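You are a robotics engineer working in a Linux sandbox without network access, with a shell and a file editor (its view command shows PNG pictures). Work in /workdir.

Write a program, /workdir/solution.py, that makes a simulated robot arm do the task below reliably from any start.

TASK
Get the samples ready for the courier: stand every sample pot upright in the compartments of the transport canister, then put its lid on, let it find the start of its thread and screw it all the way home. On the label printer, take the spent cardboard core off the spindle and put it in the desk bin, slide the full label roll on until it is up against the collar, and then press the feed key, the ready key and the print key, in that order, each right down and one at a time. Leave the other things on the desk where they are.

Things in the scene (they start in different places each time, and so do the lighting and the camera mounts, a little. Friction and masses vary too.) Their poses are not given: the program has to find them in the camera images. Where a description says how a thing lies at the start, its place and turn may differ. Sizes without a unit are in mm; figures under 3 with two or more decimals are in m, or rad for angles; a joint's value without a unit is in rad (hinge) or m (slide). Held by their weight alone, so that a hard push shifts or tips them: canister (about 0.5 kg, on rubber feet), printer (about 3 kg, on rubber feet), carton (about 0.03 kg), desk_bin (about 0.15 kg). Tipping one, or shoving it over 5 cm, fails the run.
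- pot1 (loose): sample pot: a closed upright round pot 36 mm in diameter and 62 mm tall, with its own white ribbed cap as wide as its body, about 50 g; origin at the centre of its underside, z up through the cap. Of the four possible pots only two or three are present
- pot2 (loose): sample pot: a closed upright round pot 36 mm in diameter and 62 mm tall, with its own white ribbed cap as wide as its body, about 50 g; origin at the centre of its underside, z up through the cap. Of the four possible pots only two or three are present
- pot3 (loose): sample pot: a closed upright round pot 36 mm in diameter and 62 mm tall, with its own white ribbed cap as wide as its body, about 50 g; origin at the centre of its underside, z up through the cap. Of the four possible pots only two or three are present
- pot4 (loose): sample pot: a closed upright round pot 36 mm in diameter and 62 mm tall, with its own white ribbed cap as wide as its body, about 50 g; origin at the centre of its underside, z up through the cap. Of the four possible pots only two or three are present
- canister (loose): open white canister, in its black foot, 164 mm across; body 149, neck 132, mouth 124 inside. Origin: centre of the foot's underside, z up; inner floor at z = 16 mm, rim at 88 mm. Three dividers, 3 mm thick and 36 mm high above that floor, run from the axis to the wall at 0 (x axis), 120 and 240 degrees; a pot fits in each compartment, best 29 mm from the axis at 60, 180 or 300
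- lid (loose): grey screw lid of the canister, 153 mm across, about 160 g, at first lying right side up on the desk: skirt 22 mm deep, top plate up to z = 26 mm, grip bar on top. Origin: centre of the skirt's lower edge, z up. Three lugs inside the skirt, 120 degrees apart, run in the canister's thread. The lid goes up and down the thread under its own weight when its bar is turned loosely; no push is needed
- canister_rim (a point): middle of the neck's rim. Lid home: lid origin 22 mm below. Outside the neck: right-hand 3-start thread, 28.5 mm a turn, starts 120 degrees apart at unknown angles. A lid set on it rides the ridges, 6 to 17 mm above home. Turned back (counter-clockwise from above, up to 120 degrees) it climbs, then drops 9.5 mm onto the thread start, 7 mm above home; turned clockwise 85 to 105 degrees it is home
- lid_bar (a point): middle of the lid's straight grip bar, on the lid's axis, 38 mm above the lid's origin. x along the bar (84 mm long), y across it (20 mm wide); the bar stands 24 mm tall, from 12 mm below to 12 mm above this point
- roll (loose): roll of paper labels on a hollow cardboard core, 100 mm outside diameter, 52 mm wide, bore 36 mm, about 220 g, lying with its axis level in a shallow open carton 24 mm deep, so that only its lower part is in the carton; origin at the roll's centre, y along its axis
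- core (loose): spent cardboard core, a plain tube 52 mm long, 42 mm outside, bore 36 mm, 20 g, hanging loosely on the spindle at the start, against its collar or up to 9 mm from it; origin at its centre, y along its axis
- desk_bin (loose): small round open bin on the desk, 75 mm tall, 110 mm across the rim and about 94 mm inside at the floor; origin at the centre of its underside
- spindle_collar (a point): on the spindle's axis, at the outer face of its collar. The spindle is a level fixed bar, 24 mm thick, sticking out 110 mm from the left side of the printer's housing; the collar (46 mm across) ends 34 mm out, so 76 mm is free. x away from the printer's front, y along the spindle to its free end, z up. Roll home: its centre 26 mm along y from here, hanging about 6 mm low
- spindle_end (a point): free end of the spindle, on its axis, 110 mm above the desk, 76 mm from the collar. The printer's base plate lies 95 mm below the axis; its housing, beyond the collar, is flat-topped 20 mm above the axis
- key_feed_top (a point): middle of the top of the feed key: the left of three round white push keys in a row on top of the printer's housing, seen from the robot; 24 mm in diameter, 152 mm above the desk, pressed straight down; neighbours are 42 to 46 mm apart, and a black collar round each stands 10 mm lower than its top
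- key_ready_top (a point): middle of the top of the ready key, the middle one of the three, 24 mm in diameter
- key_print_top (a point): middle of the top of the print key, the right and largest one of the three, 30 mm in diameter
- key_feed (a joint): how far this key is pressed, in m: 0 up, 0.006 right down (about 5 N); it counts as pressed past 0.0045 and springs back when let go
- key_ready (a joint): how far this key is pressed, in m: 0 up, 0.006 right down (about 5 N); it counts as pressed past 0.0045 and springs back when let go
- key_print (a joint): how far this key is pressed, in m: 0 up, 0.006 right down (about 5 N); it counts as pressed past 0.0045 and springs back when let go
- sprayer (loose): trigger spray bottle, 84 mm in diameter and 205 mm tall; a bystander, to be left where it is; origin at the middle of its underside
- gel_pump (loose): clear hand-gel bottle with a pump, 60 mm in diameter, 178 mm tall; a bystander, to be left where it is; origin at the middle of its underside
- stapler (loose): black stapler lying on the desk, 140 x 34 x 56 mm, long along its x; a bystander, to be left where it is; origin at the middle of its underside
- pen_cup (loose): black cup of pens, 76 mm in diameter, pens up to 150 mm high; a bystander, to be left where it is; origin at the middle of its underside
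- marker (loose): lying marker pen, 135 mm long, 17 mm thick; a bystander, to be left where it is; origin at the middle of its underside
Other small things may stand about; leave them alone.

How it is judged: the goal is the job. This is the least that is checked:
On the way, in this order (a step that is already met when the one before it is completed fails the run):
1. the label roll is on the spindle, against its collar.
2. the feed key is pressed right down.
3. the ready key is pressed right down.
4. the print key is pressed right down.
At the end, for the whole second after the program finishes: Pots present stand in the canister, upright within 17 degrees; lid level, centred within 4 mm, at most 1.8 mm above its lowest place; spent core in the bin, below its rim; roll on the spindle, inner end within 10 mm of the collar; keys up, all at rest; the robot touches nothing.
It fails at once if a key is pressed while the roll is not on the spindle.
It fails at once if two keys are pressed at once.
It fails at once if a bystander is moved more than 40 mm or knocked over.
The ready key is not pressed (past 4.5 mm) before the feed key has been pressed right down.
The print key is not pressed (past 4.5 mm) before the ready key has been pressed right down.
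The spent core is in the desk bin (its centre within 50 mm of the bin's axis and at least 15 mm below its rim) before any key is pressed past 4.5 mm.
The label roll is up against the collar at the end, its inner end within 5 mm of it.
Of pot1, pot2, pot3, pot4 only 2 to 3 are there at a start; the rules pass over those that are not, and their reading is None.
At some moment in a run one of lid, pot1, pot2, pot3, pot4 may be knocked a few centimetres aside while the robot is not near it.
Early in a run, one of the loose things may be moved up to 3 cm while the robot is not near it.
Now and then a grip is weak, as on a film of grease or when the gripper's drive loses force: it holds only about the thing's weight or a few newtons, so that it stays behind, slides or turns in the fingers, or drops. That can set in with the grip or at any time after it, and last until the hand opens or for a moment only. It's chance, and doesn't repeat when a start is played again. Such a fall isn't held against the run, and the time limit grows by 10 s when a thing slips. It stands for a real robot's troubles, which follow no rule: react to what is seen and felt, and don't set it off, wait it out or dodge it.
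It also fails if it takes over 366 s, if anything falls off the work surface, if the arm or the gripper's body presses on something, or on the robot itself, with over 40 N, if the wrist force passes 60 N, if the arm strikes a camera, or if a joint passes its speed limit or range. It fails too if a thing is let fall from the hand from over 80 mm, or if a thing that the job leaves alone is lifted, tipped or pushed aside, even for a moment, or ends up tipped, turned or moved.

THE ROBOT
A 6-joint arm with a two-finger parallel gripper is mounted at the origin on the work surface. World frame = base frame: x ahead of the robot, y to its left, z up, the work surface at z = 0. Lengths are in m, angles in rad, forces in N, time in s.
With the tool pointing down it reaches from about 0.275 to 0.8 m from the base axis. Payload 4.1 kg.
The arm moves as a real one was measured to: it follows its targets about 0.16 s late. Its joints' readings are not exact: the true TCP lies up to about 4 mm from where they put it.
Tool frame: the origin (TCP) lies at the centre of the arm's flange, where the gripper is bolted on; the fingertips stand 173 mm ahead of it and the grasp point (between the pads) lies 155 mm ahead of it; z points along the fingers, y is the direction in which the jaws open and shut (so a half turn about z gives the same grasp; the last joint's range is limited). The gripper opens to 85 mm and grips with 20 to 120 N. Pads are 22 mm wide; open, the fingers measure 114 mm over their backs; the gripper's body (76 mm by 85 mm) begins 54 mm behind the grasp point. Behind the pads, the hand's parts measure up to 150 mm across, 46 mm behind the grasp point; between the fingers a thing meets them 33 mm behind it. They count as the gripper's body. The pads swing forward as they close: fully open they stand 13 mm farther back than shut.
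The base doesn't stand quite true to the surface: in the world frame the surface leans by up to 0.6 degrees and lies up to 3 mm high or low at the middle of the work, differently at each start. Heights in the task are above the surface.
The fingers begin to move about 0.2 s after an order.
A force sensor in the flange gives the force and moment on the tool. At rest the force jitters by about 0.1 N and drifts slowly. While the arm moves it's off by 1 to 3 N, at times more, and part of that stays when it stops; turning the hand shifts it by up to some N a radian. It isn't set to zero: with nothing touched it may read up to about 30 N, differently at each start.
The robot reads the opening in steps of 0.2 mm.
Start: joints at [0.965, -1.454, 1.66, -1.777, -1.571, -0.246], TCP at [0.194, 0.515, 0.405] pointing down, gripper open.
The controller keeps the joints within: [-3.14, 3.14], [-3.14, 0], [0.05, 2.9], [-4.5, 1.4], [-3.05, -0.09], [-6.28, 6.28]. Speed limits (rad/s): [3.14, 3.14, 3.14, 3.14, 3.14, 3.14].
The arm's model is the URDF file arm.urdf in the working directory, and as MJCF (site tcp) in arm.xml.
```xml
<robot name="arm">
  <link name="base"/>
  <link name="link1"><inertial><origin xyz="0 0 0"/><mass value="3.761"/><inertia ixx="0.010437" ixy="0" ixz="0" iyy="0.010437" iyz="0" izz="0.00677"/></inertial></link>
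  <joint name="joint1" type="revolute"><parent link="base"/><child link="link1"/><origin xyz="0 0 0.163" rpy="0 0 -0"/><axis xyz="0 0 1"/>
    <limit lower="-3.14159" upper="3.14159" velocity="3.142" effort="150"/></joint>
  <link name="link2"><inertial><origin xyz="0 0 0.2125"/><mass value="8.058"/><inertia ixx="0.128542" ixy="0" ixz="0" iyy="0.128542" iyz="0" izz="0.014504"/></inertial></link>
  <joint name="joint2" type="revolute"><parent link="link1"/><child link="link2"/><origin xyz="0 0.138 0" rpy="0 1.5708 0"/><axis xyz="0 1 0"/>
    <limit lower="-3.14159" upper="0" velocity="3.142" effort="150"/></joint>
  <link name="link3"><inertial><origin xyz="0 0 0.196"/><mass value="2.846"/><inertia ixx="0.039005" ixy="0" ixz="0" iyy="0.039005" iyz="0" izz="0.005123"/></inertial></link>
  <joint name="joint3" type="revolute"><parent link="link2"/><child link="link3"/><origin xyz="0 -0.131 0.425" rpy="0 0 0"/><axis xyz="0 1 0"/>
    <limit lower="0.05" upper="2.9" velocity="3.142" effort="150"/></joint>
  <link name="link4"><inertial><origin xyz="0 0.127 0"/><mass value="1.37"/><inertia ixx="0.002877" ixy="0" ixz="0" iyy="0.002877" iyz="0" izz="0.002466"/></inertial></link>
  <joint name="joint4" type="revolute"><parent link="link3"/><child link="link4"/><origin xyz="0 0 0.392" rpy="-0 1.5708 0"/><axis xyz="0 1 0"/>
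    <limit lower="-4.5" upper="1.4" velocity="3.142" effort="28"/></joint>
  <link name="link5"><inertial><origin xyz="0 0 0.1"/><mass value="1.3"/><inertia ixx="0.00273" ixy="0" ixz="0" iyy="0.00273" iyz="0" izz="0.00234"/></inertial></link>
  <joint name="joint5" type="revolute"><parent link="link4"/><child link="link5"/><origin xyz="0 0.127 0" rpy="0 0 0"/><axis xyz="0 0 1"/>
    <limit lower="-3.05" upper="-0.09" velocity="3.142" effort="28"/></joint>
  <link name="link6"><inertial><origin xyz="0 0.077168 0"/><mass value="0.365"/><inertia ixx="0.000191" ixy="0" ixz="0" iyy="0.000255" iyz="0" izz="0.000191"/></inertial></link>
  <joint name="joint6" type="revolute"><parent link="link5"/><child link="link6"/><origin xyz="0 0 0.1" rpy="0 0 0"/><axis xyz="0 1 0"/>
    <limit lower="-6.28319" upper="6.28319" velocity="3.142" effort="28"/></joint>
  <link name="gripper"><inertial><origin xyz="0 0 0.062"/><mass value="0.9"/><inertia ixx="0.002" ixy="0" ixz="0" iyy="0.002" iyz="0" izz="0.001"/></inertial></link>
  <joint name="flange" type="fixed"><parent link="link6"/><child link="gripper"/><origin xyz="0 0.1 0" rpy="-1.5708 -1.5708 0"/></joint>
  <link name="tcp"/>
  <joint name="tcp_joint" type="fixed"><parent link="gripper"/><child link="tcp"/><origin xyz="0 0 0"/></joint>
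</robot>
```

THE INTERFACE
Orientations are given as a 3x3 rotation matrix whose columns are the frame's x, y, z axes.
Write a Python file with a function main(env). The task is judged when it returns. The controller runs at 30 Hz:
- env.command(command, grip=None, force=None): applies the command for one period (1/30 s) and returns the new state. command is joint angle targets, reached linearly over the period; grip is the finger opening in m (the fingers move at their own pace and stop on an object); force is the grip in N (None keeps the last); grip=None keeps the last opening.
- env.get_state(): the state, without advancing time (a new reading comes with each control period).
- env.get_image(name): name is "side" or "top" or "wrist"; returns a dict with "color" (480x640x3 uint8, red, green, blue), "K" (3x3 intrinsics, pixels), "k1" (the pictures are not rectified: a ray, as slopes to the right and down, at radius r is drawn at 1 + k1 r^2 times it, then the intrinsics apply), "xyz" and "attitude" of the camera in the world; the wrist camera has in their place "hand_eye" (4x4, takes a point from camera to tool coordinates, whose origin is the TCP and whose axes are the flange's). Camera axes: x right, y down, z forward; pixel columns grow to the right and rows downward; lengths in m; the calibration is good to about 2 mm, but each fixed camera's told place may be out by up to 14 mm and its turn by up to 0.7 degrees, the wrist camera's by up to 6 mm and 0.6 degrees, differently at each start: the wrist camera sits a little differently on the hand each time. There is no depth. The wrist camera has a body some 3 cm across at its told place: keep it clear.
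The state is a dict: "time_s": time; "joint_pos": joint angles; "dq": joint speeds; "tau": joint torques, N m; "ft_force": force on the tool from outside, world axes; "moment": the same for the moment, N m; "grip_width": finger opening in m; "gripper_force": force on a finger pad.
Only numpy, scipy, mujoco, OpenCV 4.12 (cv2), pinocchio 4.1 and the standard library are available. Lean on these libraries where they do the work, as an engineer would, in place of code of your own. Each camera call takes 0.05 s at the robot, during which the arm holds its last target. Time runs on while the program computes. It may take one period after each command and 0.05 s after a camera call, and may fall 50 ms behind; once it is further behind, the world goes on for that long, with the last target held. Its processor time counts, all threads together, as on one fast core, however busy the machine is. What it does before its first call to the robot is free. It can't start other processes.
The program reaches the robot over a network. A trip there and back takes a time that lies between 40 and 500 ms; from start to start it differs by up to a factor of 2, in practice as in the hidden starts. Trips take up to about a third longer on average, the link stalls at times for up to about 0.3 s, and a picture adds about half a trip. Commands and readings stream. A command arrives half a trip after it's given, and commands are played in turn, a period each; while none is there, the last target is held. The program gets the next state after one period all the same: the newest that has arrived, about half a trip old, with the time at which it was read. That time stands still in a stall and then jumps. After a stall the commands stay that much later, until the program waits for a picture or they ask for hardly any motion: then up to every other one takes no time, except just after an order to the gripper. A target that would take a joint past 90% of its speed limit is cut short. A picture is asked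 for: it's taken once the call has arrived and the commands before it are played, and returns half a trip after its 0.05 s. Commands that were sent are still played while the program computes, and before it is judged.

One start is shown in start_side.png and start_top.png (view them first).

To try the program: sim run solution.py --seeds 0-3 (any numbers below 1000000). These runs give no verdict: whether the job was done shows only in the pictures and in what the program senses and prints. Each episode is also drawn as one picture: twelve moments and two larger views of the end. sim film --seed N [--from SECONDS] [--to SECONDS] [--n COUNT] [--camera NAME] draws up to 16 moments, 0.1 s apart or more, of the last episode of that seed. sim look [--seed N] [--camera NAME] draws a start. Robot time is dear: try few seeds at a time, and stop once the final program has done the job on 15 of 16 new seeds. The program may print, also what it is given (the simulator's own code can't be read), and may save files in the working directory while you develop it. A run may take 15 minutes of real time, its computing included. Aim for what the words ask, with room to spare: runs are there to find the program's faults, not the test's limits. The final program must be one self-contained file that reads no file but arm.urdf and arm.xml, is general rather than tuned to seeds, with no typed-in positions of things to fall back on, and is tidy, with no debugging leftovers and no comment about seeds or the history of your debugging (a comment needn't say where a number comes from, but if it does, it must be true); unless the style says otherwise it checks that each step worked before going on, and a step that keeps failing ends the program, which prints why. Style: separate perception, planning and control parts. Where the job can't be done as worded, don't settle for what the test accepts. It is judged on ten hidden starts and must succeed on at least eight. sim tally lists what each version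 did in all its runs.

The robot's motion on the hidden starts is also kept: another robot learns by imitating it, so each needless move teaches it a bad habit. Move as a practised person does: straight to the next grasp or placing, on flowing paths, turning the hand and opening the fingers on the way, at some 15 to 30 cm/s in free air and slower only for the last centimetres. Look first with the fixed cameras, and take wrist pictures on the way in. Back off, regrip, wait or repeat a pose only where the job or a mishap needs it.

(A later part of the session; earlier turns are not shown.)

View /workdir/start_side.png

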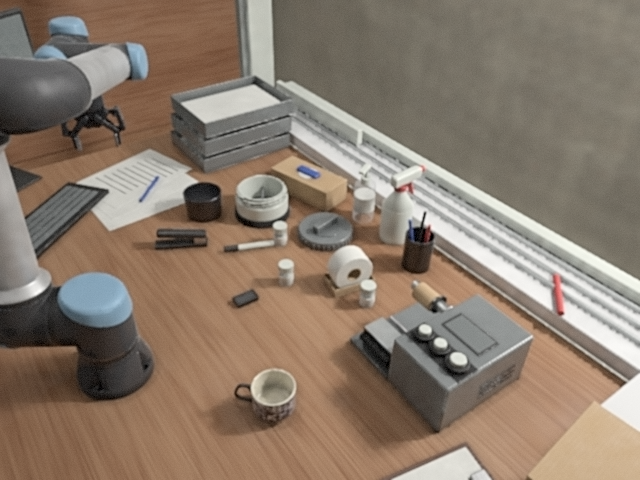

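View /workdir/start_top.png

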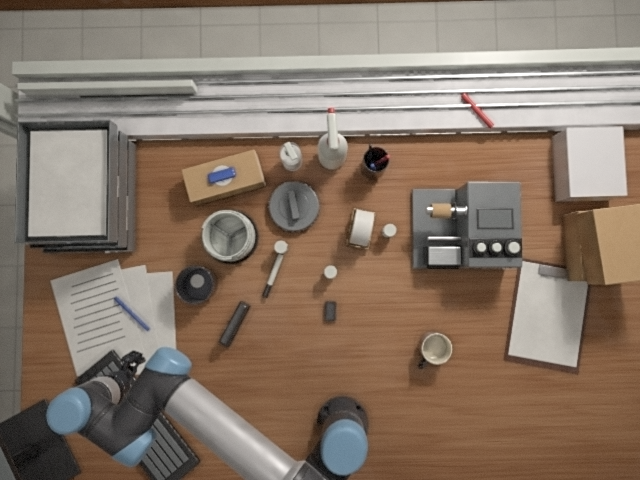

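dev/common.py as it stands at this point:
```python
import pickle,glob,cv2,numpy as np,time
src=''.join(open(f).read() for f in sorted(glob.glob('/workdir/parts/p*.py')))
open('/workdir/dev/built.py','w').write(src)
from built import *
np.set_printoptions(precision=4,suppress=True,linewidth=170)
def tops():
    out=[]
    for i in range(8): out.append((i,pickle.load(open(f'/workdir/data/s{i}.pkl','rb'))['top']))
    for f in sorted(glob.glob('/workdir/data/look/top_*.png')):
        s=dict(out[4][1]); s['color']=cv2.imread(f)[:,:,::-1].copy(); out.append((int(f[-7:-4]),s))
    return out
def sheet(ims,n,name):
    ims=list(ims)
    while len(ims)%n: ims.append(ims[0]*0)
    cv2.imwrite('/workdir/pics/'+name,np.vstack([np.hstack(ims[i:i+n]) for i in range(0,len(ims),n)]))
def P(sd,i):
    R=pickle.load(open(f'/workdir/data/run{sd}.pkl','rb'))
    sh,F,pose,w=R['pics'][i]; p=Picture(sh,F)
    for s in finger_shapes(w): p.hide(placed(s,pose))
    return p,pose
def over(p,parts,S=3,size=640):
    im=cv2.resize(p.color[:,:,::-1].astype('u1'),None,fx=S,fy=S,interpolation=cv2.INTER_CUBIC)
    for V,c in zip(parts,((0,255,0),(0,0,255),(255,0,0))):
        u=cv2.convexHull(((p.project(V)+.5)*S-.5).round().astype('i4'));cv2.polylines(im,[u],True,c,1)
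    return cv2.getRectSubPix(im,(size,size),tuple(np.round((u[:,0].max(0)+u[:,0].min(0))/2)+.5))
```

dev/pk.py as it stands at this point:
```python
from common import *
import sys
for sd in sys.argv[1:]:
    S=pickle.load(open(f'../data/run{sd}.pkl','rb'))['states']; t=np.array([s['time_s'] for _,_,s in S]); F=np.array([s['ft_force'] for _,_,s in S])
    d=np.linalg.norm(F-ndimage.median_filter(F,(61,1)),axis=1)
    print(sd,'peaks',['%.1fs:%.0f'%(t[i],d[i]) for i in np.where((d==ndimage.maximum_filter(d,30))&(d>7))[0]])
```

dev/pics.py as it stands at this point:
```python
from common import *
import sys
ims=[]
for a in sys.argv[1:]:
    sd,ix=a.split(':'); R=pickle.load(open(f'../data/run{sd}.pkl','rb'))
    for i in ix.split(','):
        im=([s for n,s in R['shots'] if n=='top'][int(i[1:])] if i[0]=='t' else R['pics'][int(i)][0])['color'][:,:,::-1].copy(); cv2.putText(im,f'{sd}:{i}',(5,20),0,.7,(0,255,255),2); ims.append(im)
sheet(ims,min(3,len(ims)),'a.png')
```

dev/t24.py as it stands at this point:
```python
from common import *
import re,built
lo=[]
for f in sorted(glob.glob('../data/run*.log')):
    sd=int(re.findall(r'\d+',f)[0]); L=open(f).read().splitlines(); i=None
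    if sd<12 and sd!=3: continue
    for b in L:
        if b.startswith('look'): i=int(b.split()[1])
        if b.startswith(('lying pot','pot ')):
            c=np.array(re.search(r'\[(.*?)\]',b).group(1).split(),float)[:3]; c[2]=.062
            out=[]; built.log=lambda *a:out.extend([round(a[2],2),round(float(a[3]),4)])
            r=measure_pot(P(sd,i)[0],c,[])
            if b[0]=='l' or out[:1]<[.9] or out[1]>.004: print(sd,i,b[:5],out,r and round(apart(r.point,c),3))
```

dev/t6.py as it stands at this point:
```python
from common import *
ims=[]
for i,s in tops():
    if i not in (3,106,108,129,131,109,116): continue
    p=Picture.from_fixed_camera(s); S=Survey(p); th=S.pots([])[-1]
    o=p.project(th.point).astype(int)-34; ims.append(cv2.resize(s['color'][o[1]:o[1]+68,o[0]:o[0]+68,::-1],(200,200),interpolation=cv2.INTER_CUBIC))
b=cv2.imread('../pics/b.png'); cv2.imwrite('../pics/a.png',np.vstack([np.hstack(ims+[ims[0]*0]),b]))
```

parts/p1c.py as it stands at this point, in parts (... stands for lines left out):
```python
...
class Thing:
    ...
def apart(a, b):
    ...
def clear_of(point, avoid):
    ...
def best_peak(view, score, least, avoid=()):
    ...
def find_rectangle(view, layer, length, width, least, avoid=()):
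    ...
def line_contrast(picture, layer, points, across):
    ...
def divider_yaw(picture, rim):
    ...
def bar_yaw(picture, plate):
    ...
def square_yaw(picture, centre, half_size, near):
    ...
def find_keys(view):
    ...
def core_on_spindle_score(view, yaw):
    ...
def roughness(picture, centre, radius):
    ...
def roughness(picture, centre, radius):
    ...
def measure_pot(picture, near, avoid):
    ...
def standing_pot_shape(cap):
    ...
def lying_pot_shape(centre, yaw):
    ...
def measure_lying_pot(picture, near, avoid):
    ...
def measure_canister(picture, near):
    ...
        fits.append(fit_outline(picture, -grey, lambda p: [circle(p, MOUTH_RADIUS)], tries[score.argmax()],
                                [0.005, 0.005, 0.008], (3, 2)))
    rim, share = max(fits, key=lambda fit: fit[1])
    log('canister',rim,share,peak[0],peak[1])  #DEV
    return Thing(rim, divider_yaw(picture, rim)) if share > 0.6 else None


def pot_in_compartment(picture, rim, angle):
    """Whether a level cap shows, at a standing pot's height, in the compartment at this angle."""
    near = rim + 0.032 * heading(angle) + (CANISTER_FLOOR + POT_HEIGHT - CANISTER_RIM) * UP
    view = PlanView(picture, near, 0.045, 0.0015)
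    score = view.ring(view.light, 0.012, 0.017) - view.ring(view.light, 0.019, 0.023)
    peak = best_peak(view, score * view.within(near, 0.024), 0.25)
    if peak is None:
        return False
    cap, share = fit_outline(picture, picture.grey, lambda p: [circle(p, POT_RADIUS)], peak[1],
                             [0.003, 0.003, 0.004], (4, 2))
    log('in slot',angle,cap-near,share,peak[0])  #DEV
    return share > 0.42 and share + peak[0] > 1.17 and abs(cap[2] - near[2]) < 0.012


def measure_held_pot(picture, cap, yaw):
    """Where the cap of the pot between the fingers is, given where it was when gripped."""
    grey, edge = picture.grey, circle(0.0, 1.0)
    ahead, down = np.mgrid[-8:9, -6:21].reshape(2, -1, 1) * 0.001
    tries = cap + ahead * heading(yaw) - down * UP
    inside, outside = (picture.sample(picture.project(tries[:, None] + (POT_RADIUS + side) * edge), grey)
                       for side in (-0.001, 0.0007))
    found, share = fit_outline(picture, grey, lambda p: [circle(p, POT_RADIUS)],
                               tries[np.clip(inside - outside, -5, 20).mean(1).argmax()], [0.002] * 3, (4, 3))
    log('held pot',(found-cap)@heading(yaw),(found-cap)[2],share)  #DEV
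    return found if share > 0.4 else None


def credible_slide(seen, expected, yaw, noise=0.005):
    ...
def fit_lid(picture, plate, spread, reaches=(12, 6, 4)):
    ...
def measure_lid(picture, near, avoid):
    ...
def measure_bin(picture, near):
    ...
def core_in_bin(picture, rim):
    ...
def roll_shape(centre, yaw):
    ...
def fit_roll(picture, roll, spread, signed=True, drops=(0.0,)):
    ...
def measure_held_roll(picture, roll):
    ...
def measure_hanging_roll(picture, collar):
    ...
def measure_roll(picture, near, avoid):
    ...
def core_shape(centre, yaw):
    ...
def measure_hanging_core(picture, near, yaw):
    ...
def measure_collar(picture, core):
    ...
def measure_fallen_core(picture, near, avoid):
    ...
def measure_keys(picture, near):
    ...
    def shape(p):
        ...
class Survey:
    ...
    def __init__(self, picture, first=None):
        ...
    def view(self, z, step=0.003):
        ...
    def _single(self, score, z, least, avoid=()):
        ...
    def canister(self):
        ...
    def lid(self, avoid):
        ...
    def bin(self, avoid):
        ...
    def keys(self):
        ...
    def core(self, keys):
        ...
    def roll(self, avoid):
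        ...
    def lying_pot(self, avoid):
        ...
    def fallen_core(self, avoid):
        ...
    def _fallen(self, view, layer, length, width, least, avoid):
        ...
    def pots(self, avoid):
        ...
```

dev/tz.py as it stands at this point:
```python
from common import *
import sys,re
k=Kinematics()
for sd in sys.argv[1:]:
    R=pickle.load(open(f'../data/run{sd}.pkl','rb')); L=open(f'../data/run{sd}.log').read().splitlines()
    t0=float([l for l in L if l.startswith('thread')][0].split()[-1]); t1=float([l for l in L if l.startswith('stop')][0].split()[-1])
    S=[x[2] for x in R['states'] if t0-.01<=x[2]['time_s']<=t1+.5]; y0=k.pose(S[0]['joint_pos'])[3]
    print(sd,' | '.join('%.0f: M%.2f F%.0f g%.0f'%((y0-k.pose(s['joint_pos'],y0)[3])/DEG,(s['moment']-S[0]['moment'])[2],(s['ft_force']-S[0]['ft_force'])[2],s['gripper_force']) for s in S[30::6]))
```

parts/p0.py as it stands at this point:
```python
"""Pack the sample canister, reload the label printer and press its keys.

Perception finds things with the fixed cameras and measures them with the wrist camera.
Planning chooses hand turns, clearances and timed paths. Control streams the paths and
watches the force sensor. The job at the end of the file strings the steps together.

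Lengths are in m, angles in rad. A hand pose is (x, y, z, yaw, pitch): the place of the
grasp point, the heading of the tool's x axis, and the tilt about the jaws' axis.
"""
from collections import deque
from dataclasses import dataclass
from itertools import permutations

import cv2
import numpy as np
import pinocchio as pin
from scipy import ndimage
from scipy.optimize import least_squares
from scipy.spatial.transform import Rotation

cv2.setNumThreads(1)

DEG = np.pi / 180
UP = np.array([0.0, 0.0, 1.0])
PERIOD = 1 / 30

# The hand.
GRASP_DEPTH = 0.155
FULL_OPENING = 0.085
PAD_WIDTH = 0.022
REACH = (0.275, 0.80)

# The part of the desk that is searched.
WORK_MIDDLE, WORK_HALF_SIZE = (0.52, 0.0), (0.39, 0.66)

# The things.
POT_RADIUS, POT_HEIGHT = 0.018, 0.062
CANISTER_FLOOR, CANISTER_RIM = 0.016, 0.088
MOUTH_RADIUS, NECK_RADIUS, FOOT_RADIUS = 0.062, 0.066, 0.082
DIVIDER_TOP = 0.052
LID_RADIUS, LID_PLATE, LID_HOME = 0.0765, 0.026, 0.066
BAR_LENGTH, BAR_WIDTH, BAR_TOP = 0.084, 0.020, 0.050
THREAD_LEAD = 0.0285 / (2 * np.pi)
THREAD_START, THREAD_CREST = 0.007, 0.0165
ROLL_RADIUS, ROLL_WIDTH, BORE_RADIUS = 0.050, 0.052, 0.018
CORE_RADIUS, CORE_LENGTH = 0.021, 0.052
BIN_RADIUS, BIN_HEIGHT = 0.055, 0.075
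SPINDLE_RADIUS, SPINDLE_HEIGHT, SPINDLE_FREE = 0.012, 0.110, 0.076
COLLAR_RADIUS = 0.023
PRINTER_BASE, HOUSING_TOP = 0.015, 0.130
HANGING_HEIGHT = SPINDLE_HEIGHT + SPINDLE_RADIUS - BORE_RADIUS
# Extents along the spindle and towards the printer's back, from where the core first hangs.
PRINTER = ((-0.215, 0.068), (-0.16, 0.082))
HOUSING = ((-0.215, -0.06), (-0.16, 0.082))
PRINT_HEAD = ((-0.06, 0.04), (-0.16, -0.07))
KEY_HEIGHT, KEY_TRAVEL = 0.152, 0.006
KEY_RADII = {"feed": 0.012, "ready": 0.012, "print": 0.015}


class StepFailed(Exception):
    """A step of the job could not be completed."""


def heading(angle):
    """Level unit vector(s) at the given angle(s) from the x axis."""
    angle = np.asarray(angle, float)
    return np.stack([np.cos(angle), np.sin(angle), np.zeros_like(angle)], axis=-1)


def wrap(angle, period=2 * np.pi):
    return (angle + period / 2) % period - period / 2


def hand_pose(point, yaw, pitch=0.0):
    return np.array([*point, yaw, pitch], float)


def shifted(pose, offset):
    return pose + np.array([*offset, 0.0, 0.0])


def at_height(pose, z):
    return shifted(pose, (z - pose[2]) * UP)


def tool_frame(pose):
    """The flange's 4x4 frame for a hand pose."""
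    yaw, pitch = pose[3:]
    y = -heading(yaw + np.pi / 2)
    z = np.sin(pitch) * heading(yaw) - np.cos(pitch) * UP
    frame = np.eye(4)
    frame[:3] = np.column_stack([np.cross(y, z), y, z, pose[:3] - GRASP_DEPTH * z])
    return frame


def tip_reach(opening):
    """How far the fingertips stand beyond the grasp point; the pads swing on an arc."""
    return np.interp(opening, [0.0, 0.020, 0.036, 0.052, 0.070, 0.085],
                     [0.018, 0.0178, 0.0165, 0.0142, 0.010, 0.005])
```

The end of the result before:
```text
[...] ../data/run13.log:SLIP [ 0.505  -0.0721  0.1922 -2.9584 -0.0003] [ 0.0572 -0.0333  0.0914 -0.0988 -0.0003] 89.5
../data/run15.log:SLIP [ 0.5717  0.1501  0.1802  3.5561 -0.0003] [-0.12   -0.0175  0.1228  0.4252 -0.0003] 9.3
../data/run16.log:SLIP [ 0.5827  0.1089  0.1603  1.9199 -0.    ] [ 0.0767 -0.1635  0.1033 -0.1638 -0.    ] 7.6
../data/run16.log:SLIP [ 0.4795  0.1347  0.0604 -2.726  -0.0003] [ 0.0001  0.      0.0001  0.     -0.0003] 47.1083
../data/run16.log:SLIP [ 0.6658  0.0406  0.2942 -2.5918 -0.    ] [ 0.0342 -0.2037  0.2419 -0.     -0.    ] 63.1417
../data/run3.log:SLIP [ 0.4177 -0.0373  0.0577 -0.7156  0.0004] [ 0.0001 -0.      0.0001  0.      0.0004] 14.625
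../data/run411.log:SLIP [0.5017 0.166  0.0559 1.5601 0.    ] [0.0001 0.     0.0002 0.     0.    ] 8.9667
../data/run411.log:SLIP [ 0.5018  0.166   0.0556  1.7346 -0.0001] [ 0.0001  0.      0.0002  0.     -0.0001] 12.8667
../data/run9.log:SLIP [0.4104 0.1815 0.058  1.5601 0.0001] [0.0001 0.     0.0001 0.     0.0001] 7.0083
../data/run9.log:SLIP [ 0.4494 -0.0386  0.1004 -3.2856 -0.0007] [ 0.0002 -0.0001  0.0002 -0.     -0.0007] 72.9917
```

```bash
cd /workdir/dev; cat > t25.py <<'E'
from common import *
import re,built
built.log=lambda *a:None
def new(picture,rim,angle):
    grey,spokes=np.log(picture.grey+10),circle(0.0,1.0)
    out,side,rise=np.mgrid[20:47:1.0,-30:31:1.0,-3:4:3].reshape(3,-1,1)*.001
    ok=((np.hypot(out,side)<MOUTH_RADIUS-POT_RADIUS+.002)&(out*np.sin(60*DEG)-abs(side)*np.cos(60*DEG)>POT_RADIUS-.003))[:,0]
    caps=(rim+out*heading(angle)+side*heading(angle+np.pi/2)+(rise+CANISTER_FLOOR+POT_HEIGHT-CANISTER_RIM)*UP)[ok]
    a,b=(picture.sample(picture.project(caps[:,None]+(POT_RADIUS+s)*spokes),grey) for s in (-.0015,.001))
    sc=np.clip((a-b)/.1,-.0,1).mean(1); c=caps[sc.argmax()]
    return c,sc.max(),roughness(picture,c,.7*POT_RADIUS)
res=[]
for f in sorted(glob.glob('../data/run*.log')):
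    sd=int(re.findall(r'\d+',f)[0]); L=open(f).read().splitlines()
    if sd in (0,1,2,4): continue
    first=None; seen=set()
    for b in L:
        if b.startswith('look'): i=int(b.split()[1])
        if b.startswith('canister'):
            rim=np.array(re.search(r'\[(.*?)\]',b).group(1).split(),float)
            if first is None:
                first=1; p,pose=P(sd,i); y=divider_yaw(p,rim)
                for k in range(3):
                    an=y+(60+120*k)*DEG
                    if np.cos(an-pose[3])>0: res.append(('empty',sd,i,pot_in_compartment(p,rim,an),*new(p,rim,an)))
        if b.startswith('in slot'):
            an=float(b.split()[2]); p,_=P(sd,i); t=time.time(); r=new(p,rim,an); t=time.time()-t; res.append(('full',sd,i,pot_in_compartment(p,rim,an),*r))
print(t)
F=sorted([r for r in res if r[0]=='full'],key=lambda r:r[5]); E=sorted([r for r in res if r[0]=='empty'],key=lambda r:-r[5]); print(len(F),len(E))
ims=[]
for r in F[:12]+sorted(F,key=lambda r:-r[6])[:6]+E[:6]:
    print(r[:4],'%.2f %.4f'%r[5:]); im=over(P(r[1],r[2])[0],[circle(r[4],POT_RADIUS)],2,260); cv2.putText(im,'%d %.2f %.3f'%(r[1],*r[5:]),(5,20),0,.6,(0,0,255),2); ims.append(im)
sheet(ims,6,'a.png')
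E
python t25.py
```

View /workdir/pics/a.png

```text
0.027776002883911133
85 44
('full', 8, 4, False) 0.57 0.0090
('full', 15, 1, np.False_) 0.60 0.0094
('full', 411, 11, np.False_) 0.62 0.0346
('full', 411, 10, np.False_) 0.62 0.0467
('full', 18, 4, np.False_) 0.62 0.0077
('full', 5, 4, False) 0.64 0.0106
('full', 15, 6, np.False_) 0.65 0.0075
('full', 6, 4, False) 0.71 0.0095
('full', 411, 9, np.False_) 0.72 0.0512
('full', 411, 9, np.True_) 0.92 0.0014
('full', 15, 4, np.False_) 0.92 0.0221
('full', 12, 8, np.True_) 0.93 0.0098
('full', 411, 9, np.False_) 0.72 0.0512
('full', 411, 10, np.False_) 0.62 0.0467
('full', 411, 11, np.False_) 0.62 0.0346
('full', 15, 5, np.False_) 0.96 0.0242
('full', 15, 4, np.False_) 0.92 0.0221
('full', 15, 6, np.False_) 0.94 0.0209
('empty', 13, 6, np.False_) 0.74 0.0069
('empty', 8, 1, False) 0.73 0.0074
('empty', 306, 2, False) 0.71 0.0069
('empty', 5, 1, False) 0.69 0.0076
('empty', 6, 1, False) 0.68 0.0105
('empty', 7, 1, False) 0.67 0.0079
```

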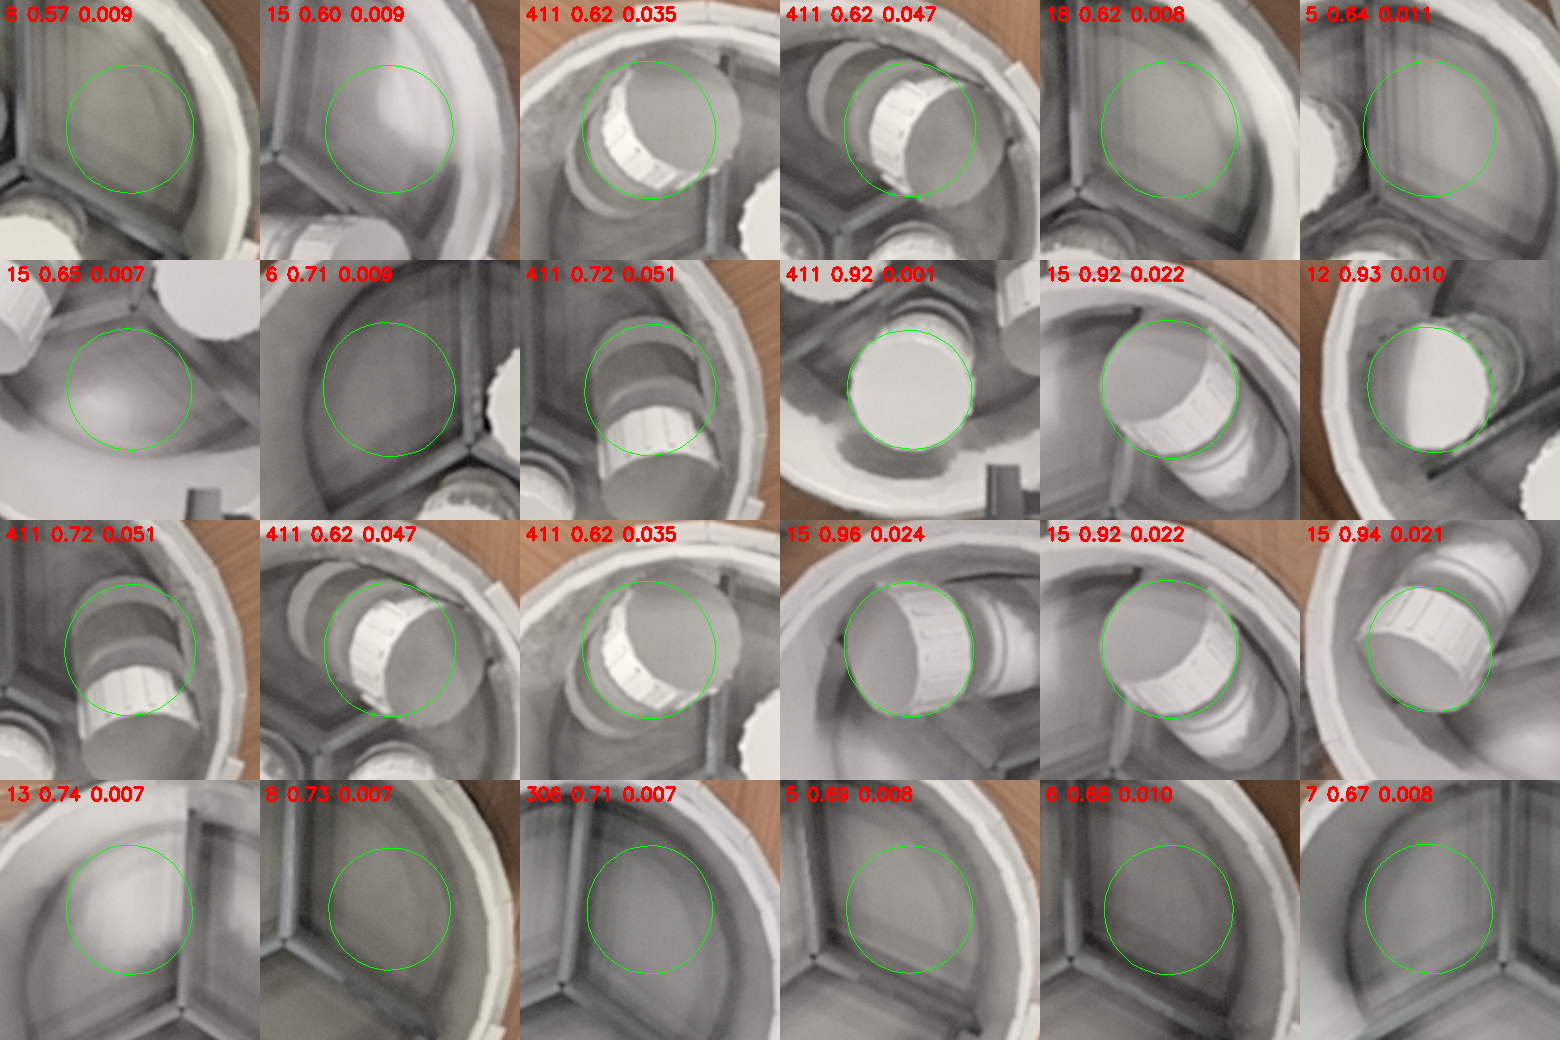

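```bash
cd /workdir; f=$(sim film --seed 411 --from 19.5 --to 22.5 --n 8 --camera wrist | sed 's/picture: //'); g=$(sim film --seed 411 --from 21.5 --to 26 --n 4 --camera top | sed 's/picture: //');  grep "held pot\|^pot" data/run411.log; cd dev; python pk.py 411; python pics.py 411:4,6,8; python -c "
import cv2,numpy as np
a,b=cv2.imread('$f'),cv2.imread('$g'); cv2.imwrite('../pics/b.png',np.vstack([a,b]))"
```

View /workdir/pics/a.png

View /workdir/pics/b.png

```text
pot [0.5017 0.1657 0.0621] 1.0 0.0016
pot [0.5016 0.166  0.0601] 0.9873 0.0029
pot [0.5017 0.1659 0.06  ] 0.9873 0.0025
pot [0.5015 0.1658 0.0598] 0.987 0.0025
held pot 0.0005 -0.0003 0.7808
pot [0.4861 0.0841 0.058 ] 0.9494 0.0012
held pot 0.0015 -0.0 0.7297
pot [ 0.6809 -0.0892  0.0618] 1.0 0.0021
held pot 0.0006 0.0017 0.9429
411 peaks ['36.4s:8', '42.3s:15']
```

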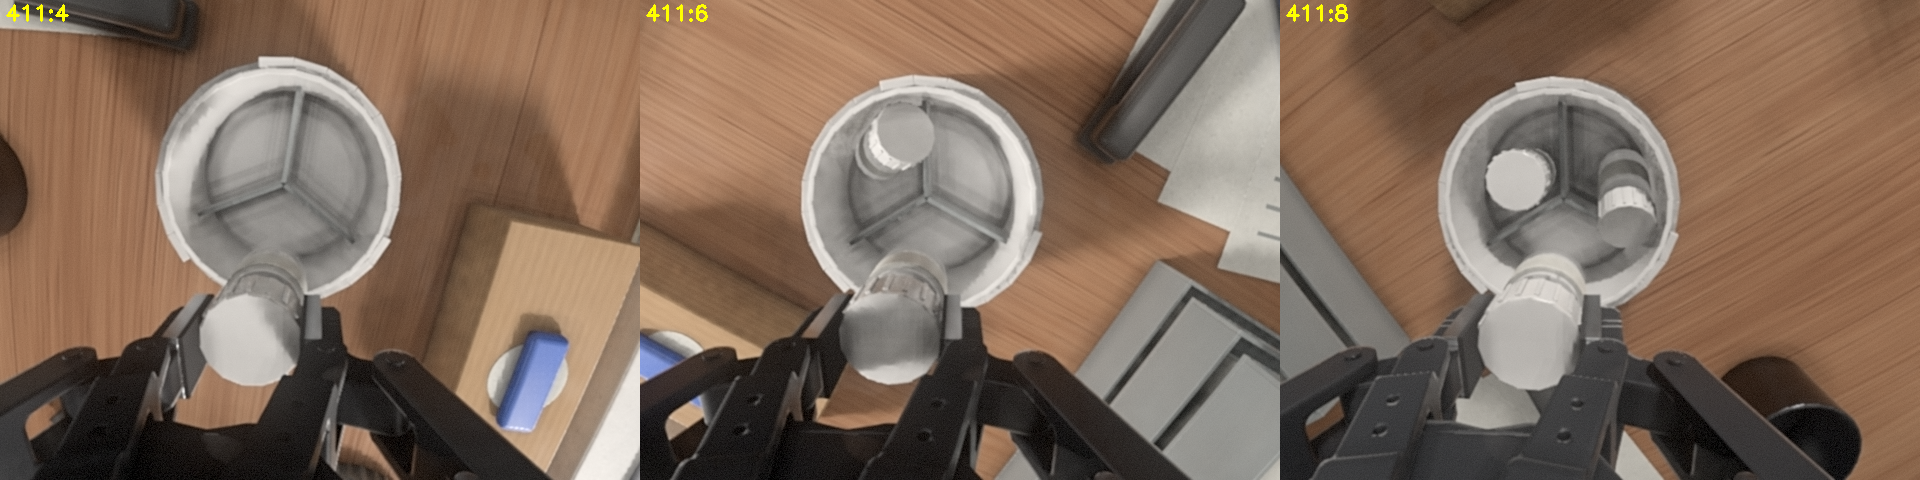

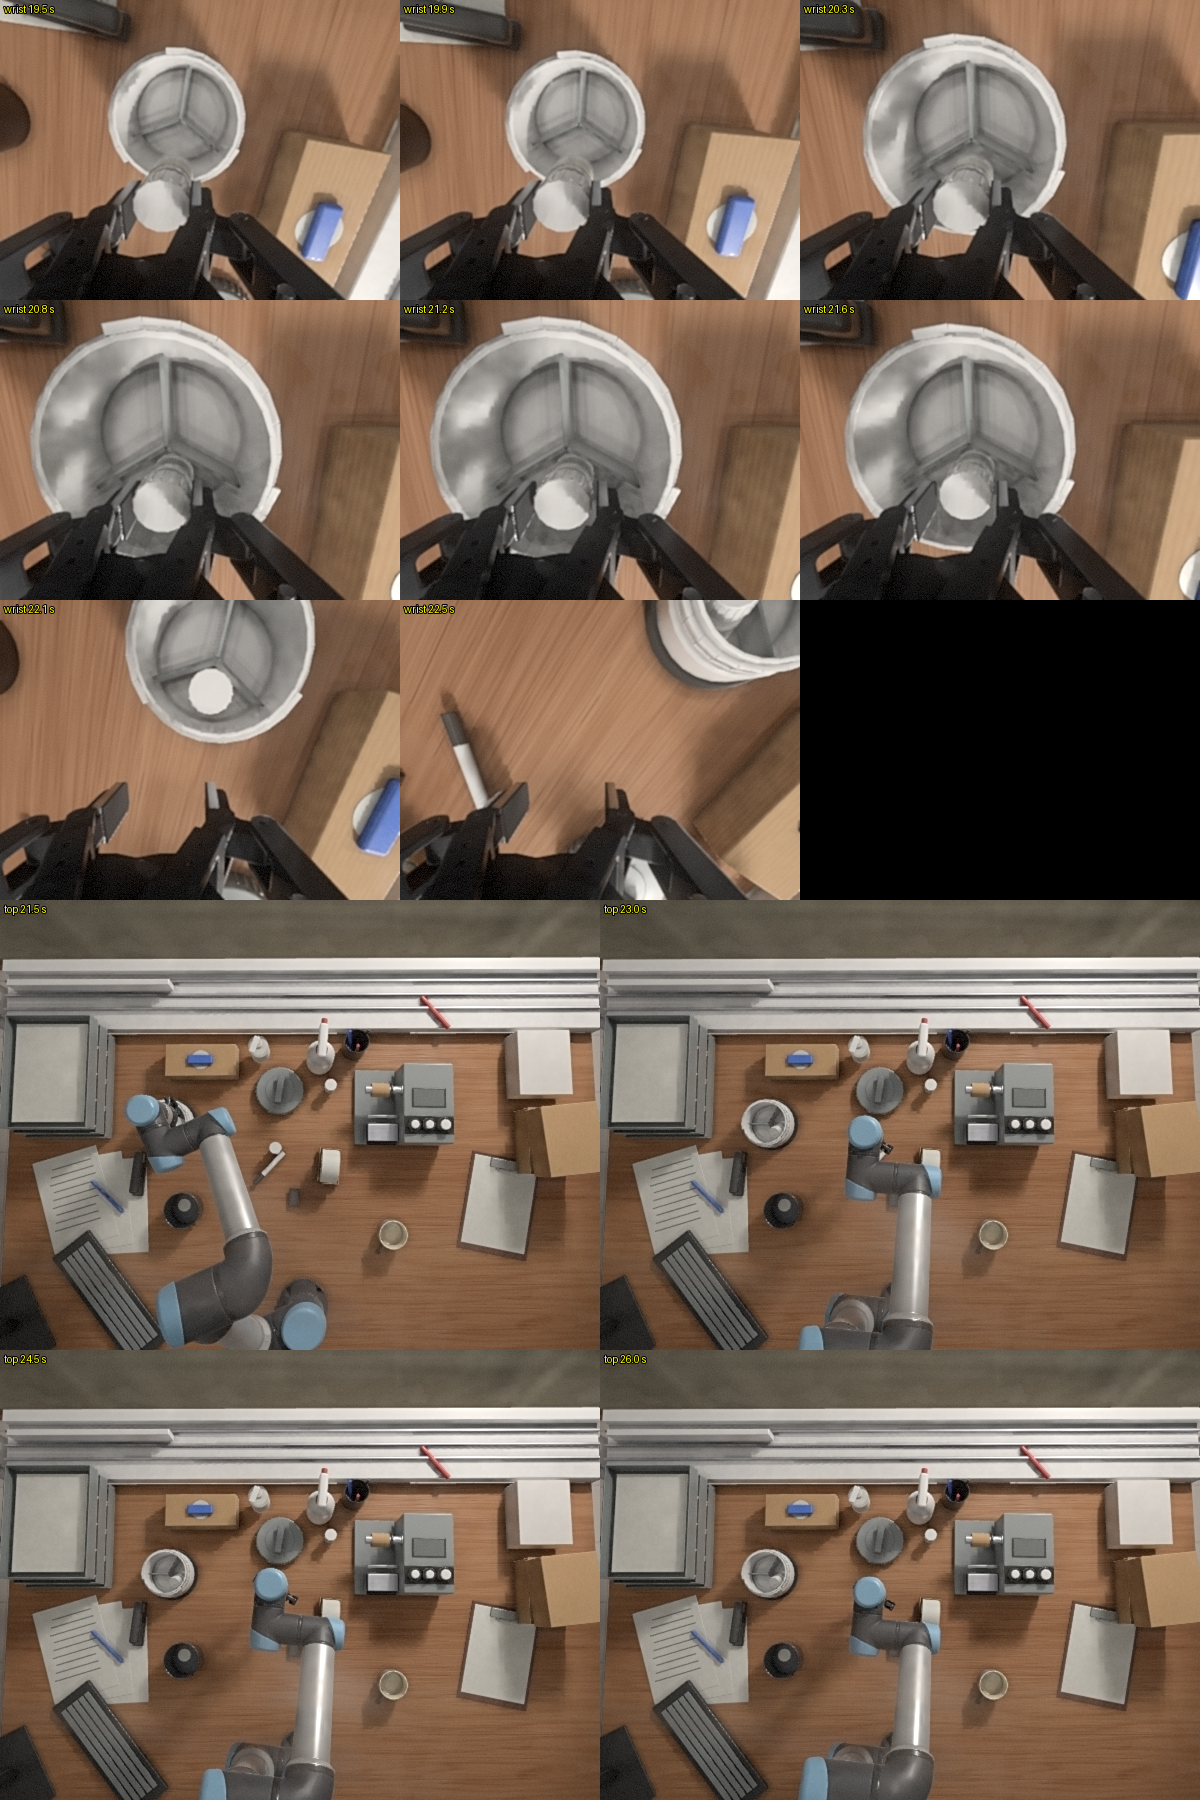

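```bash
cd /workdir; python - <<'E'
s=open('parts/p1c.py').read()
a=s.index('def pot_in_compartment'); b=s.index('def measure_held_pot')
new='''def compartment_places(rim, angle, step):
    """The points of the floor on which a pot could be centred, in the compartment at this angle."""
    out, side = np.mgrid[0:MOUTH_RADIUS:step, -MOUTH_RADIUS:MOUTH_RADIUS:step].reshape(2, -1)
    room = np.minimum(MOUTH_RADIUS - np.hypot(out, side), out * np.sin(60 * DEG) - abs(side) * np.cos(60 * DEG))
    places = rim + np.outer(out, heading(angle)) + np.outer(side, heading(angle + np.pi / 2))
    return places[room > POT_RADIUS - 0.003] + (CANISTER_FLOOR - CANISTER_RIM) * UP


def pot_in_compartment(picture, rim, angle):
    """Whether a smooth, level cap shows at a standing pot's height in the compartment."""
    light, spokes = np.log(picture.grey + 10), circle(0.0, 1.0)
    places = compartment_places(rim, angle, 0.001)
    caps = np.concatenate([places + (POT_HEIGHT + rise) * UP for rise in (-0.003, 0.0, 0.003)])
    inside, outside = (picture.sample(picture.project(caps[:, None] + (POT_RADIUS + side) * spokes), light)
                       for side in (-0.0015, 0.001))
    edged = np.clip((inside - outside) / 0.1, 0, 1).mean(1)
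    log('in slot',angle,edged.max(),roughness(picture, caps[edged.argmax()], 0.7 * POT_RADIUS))  #DEV
    return edged.max() > 0.78 and roughness(picture, caps[edged.argmax()], 0.7 * POT_RADIUS) < 0.018


def measure_leaning_pot(picture, rim, angle):
    """A pot that leans in its compartment: the point it stands on, and the way it leans."""
    light, places, fits = np.log(picture.grey + 10), compartment_places(rim, angle, 0.002), []
    for yaw, tilt in product(np.arange(0, 360, 6) * DEG, np.arange(26, 60, 6) * DEG):
        axis = np.sin(tilt) * heading(yaw) + np.cos(tilt) * UP
        feet = places[np.hypot(*(places + POT_HEIGHT * axis - rim).T[:2]) < MOUTH_RADIUS - 0.6 * POT_RADIUS]
        if not len(feet):
            continue
        flank = np.cross(axis, feet.mean(0) - picture.eye)
        flanks = np.outer(np.repeat([-1, 1], 10), flank / np.linalg.norm(flank))
        normals = np.r_[circle(0.0, 1.0, axis, 30), flanks]
        along = np.r_[np.ones(30), np.tile(np.linspace(0.05, 0.95, 10), 2)] * POT_HEIGHT
        spine = feet[:, None] + POT_RADIUS * np.sin(tilt) * UP + np.outer(along, axis)
        inside, outside = (picture.sample(picture.project(spine + (POT_RADIUS + side) * normals), light)
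                           for side in (-0.0018, 0.0008))
        edged = np.clip(abs(inside - outside) / 0.15, 0, 1).mean(1)
        fits.append((edged.max(), Thing(feet[edged.argmax()] + POT_RADIUS * np.cos(tilt) * heading(yaw), yaw)))
        fits[-1][1].dbg=(tilt,cylinder(feet[edged.argmax()]+POT_RADIUS*np.sin(tilt)*UP+axis*.031,.018,.062,axis),edged.max())  #DEV
    score, pot = max(fits, key=lambda fit: fit[0])
    log('leaning',score,pot.point,pot.yaw,pot.dbg[0])  #DEV
    return pot if score > 0.0 else None


'''
open('parts/p1c.py','w').write(s[:a]+new+s[b:])
E
sed -i 's/from itertools import permutations/from itertools import permutations, product/' parts/p0.py
cp data/run411.pkl data/run9411.pkl; cp data/run411.log data/run9411.log
cd dev; cat > t26.py <<'E'
from common import *
import re,built
built.log=lambda *a:None
ims=[]
for sd in (9411,15,8,18,5,6):
    for b in open(f'../data/run{sd}.log').read().splitlines():
        if b.startswith('look'): i=int(b.split()[1])
        if b.startswith('canister'): rim=np.array(re.search(r'\[(.*?)\]',b).group(1).split(),float)
        if b.startswith('in slot'):
            an=float(b.split()[2]); p,_=P(sd,i)
            if not pot_in_compartment(p,rim,an):
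                t=time.time(); r=measure_leaning_pot(p,rim,an); print(sd,i,'%.2fs'%(time.time()-t),(r.point-rim)*1e3,round(r.yaw/DEG),round(r.dbg[0]/DEG),r.dbg[2])
                im=over(p,[r.dbg[1]],2,300); cv2.putText(im,'%d %.2f'%(sd,r.dbg[2]),(5,20),0,.6,(0,0,255),2); ims.append(im)
sheet(ims,5,'a.png')
E
python t26.py
```

View /workdir/pics/a.png

```text
9411 9 0.53s [  6.823 -19.46  -72.   ] 114 26 0.7959875
9411 10 0.56s [-13.7274 -38.224  -72.    ] 156 38 0.89135474
9411 11 0.55s [-18.679  -35.7148 -72.    ] 156 32 0.8155357
15 1 0.58s [  3.1315  34.9161 -72.    ] 354 26 0.6740452
15 1 0.54s [ 37.4659  17.4107 -72.    ] 126 44 0.88354754
15 4 0.55s [ 35.6388  16.5972 -72.    ] 126 44 0.8506671
15 5 0.52s [ 37.2042  17.2374 -72.    ] 312 26 0.86620986
15 6 0.55s [-35.8879   4.4722 -72.    ] 270 38 0.6824062
15 6 0.58s [ 37.4659  17.4107 -72.    ] 126 44 0.8385694
8 4 0.57s [-24.1208  -9.7567 -72.    ] 270 44 0.7463446
18 4 0.55s [-10.4807  35.3125 -72.    ] 18 26 0.7639601
5 4 0.58s [-24.5317  30.0793 -72.    ] 228 44 0.7425084
6 4 0.55s [ 31.3156  16.8733 -72.    ] 264 26 0.8009848
```

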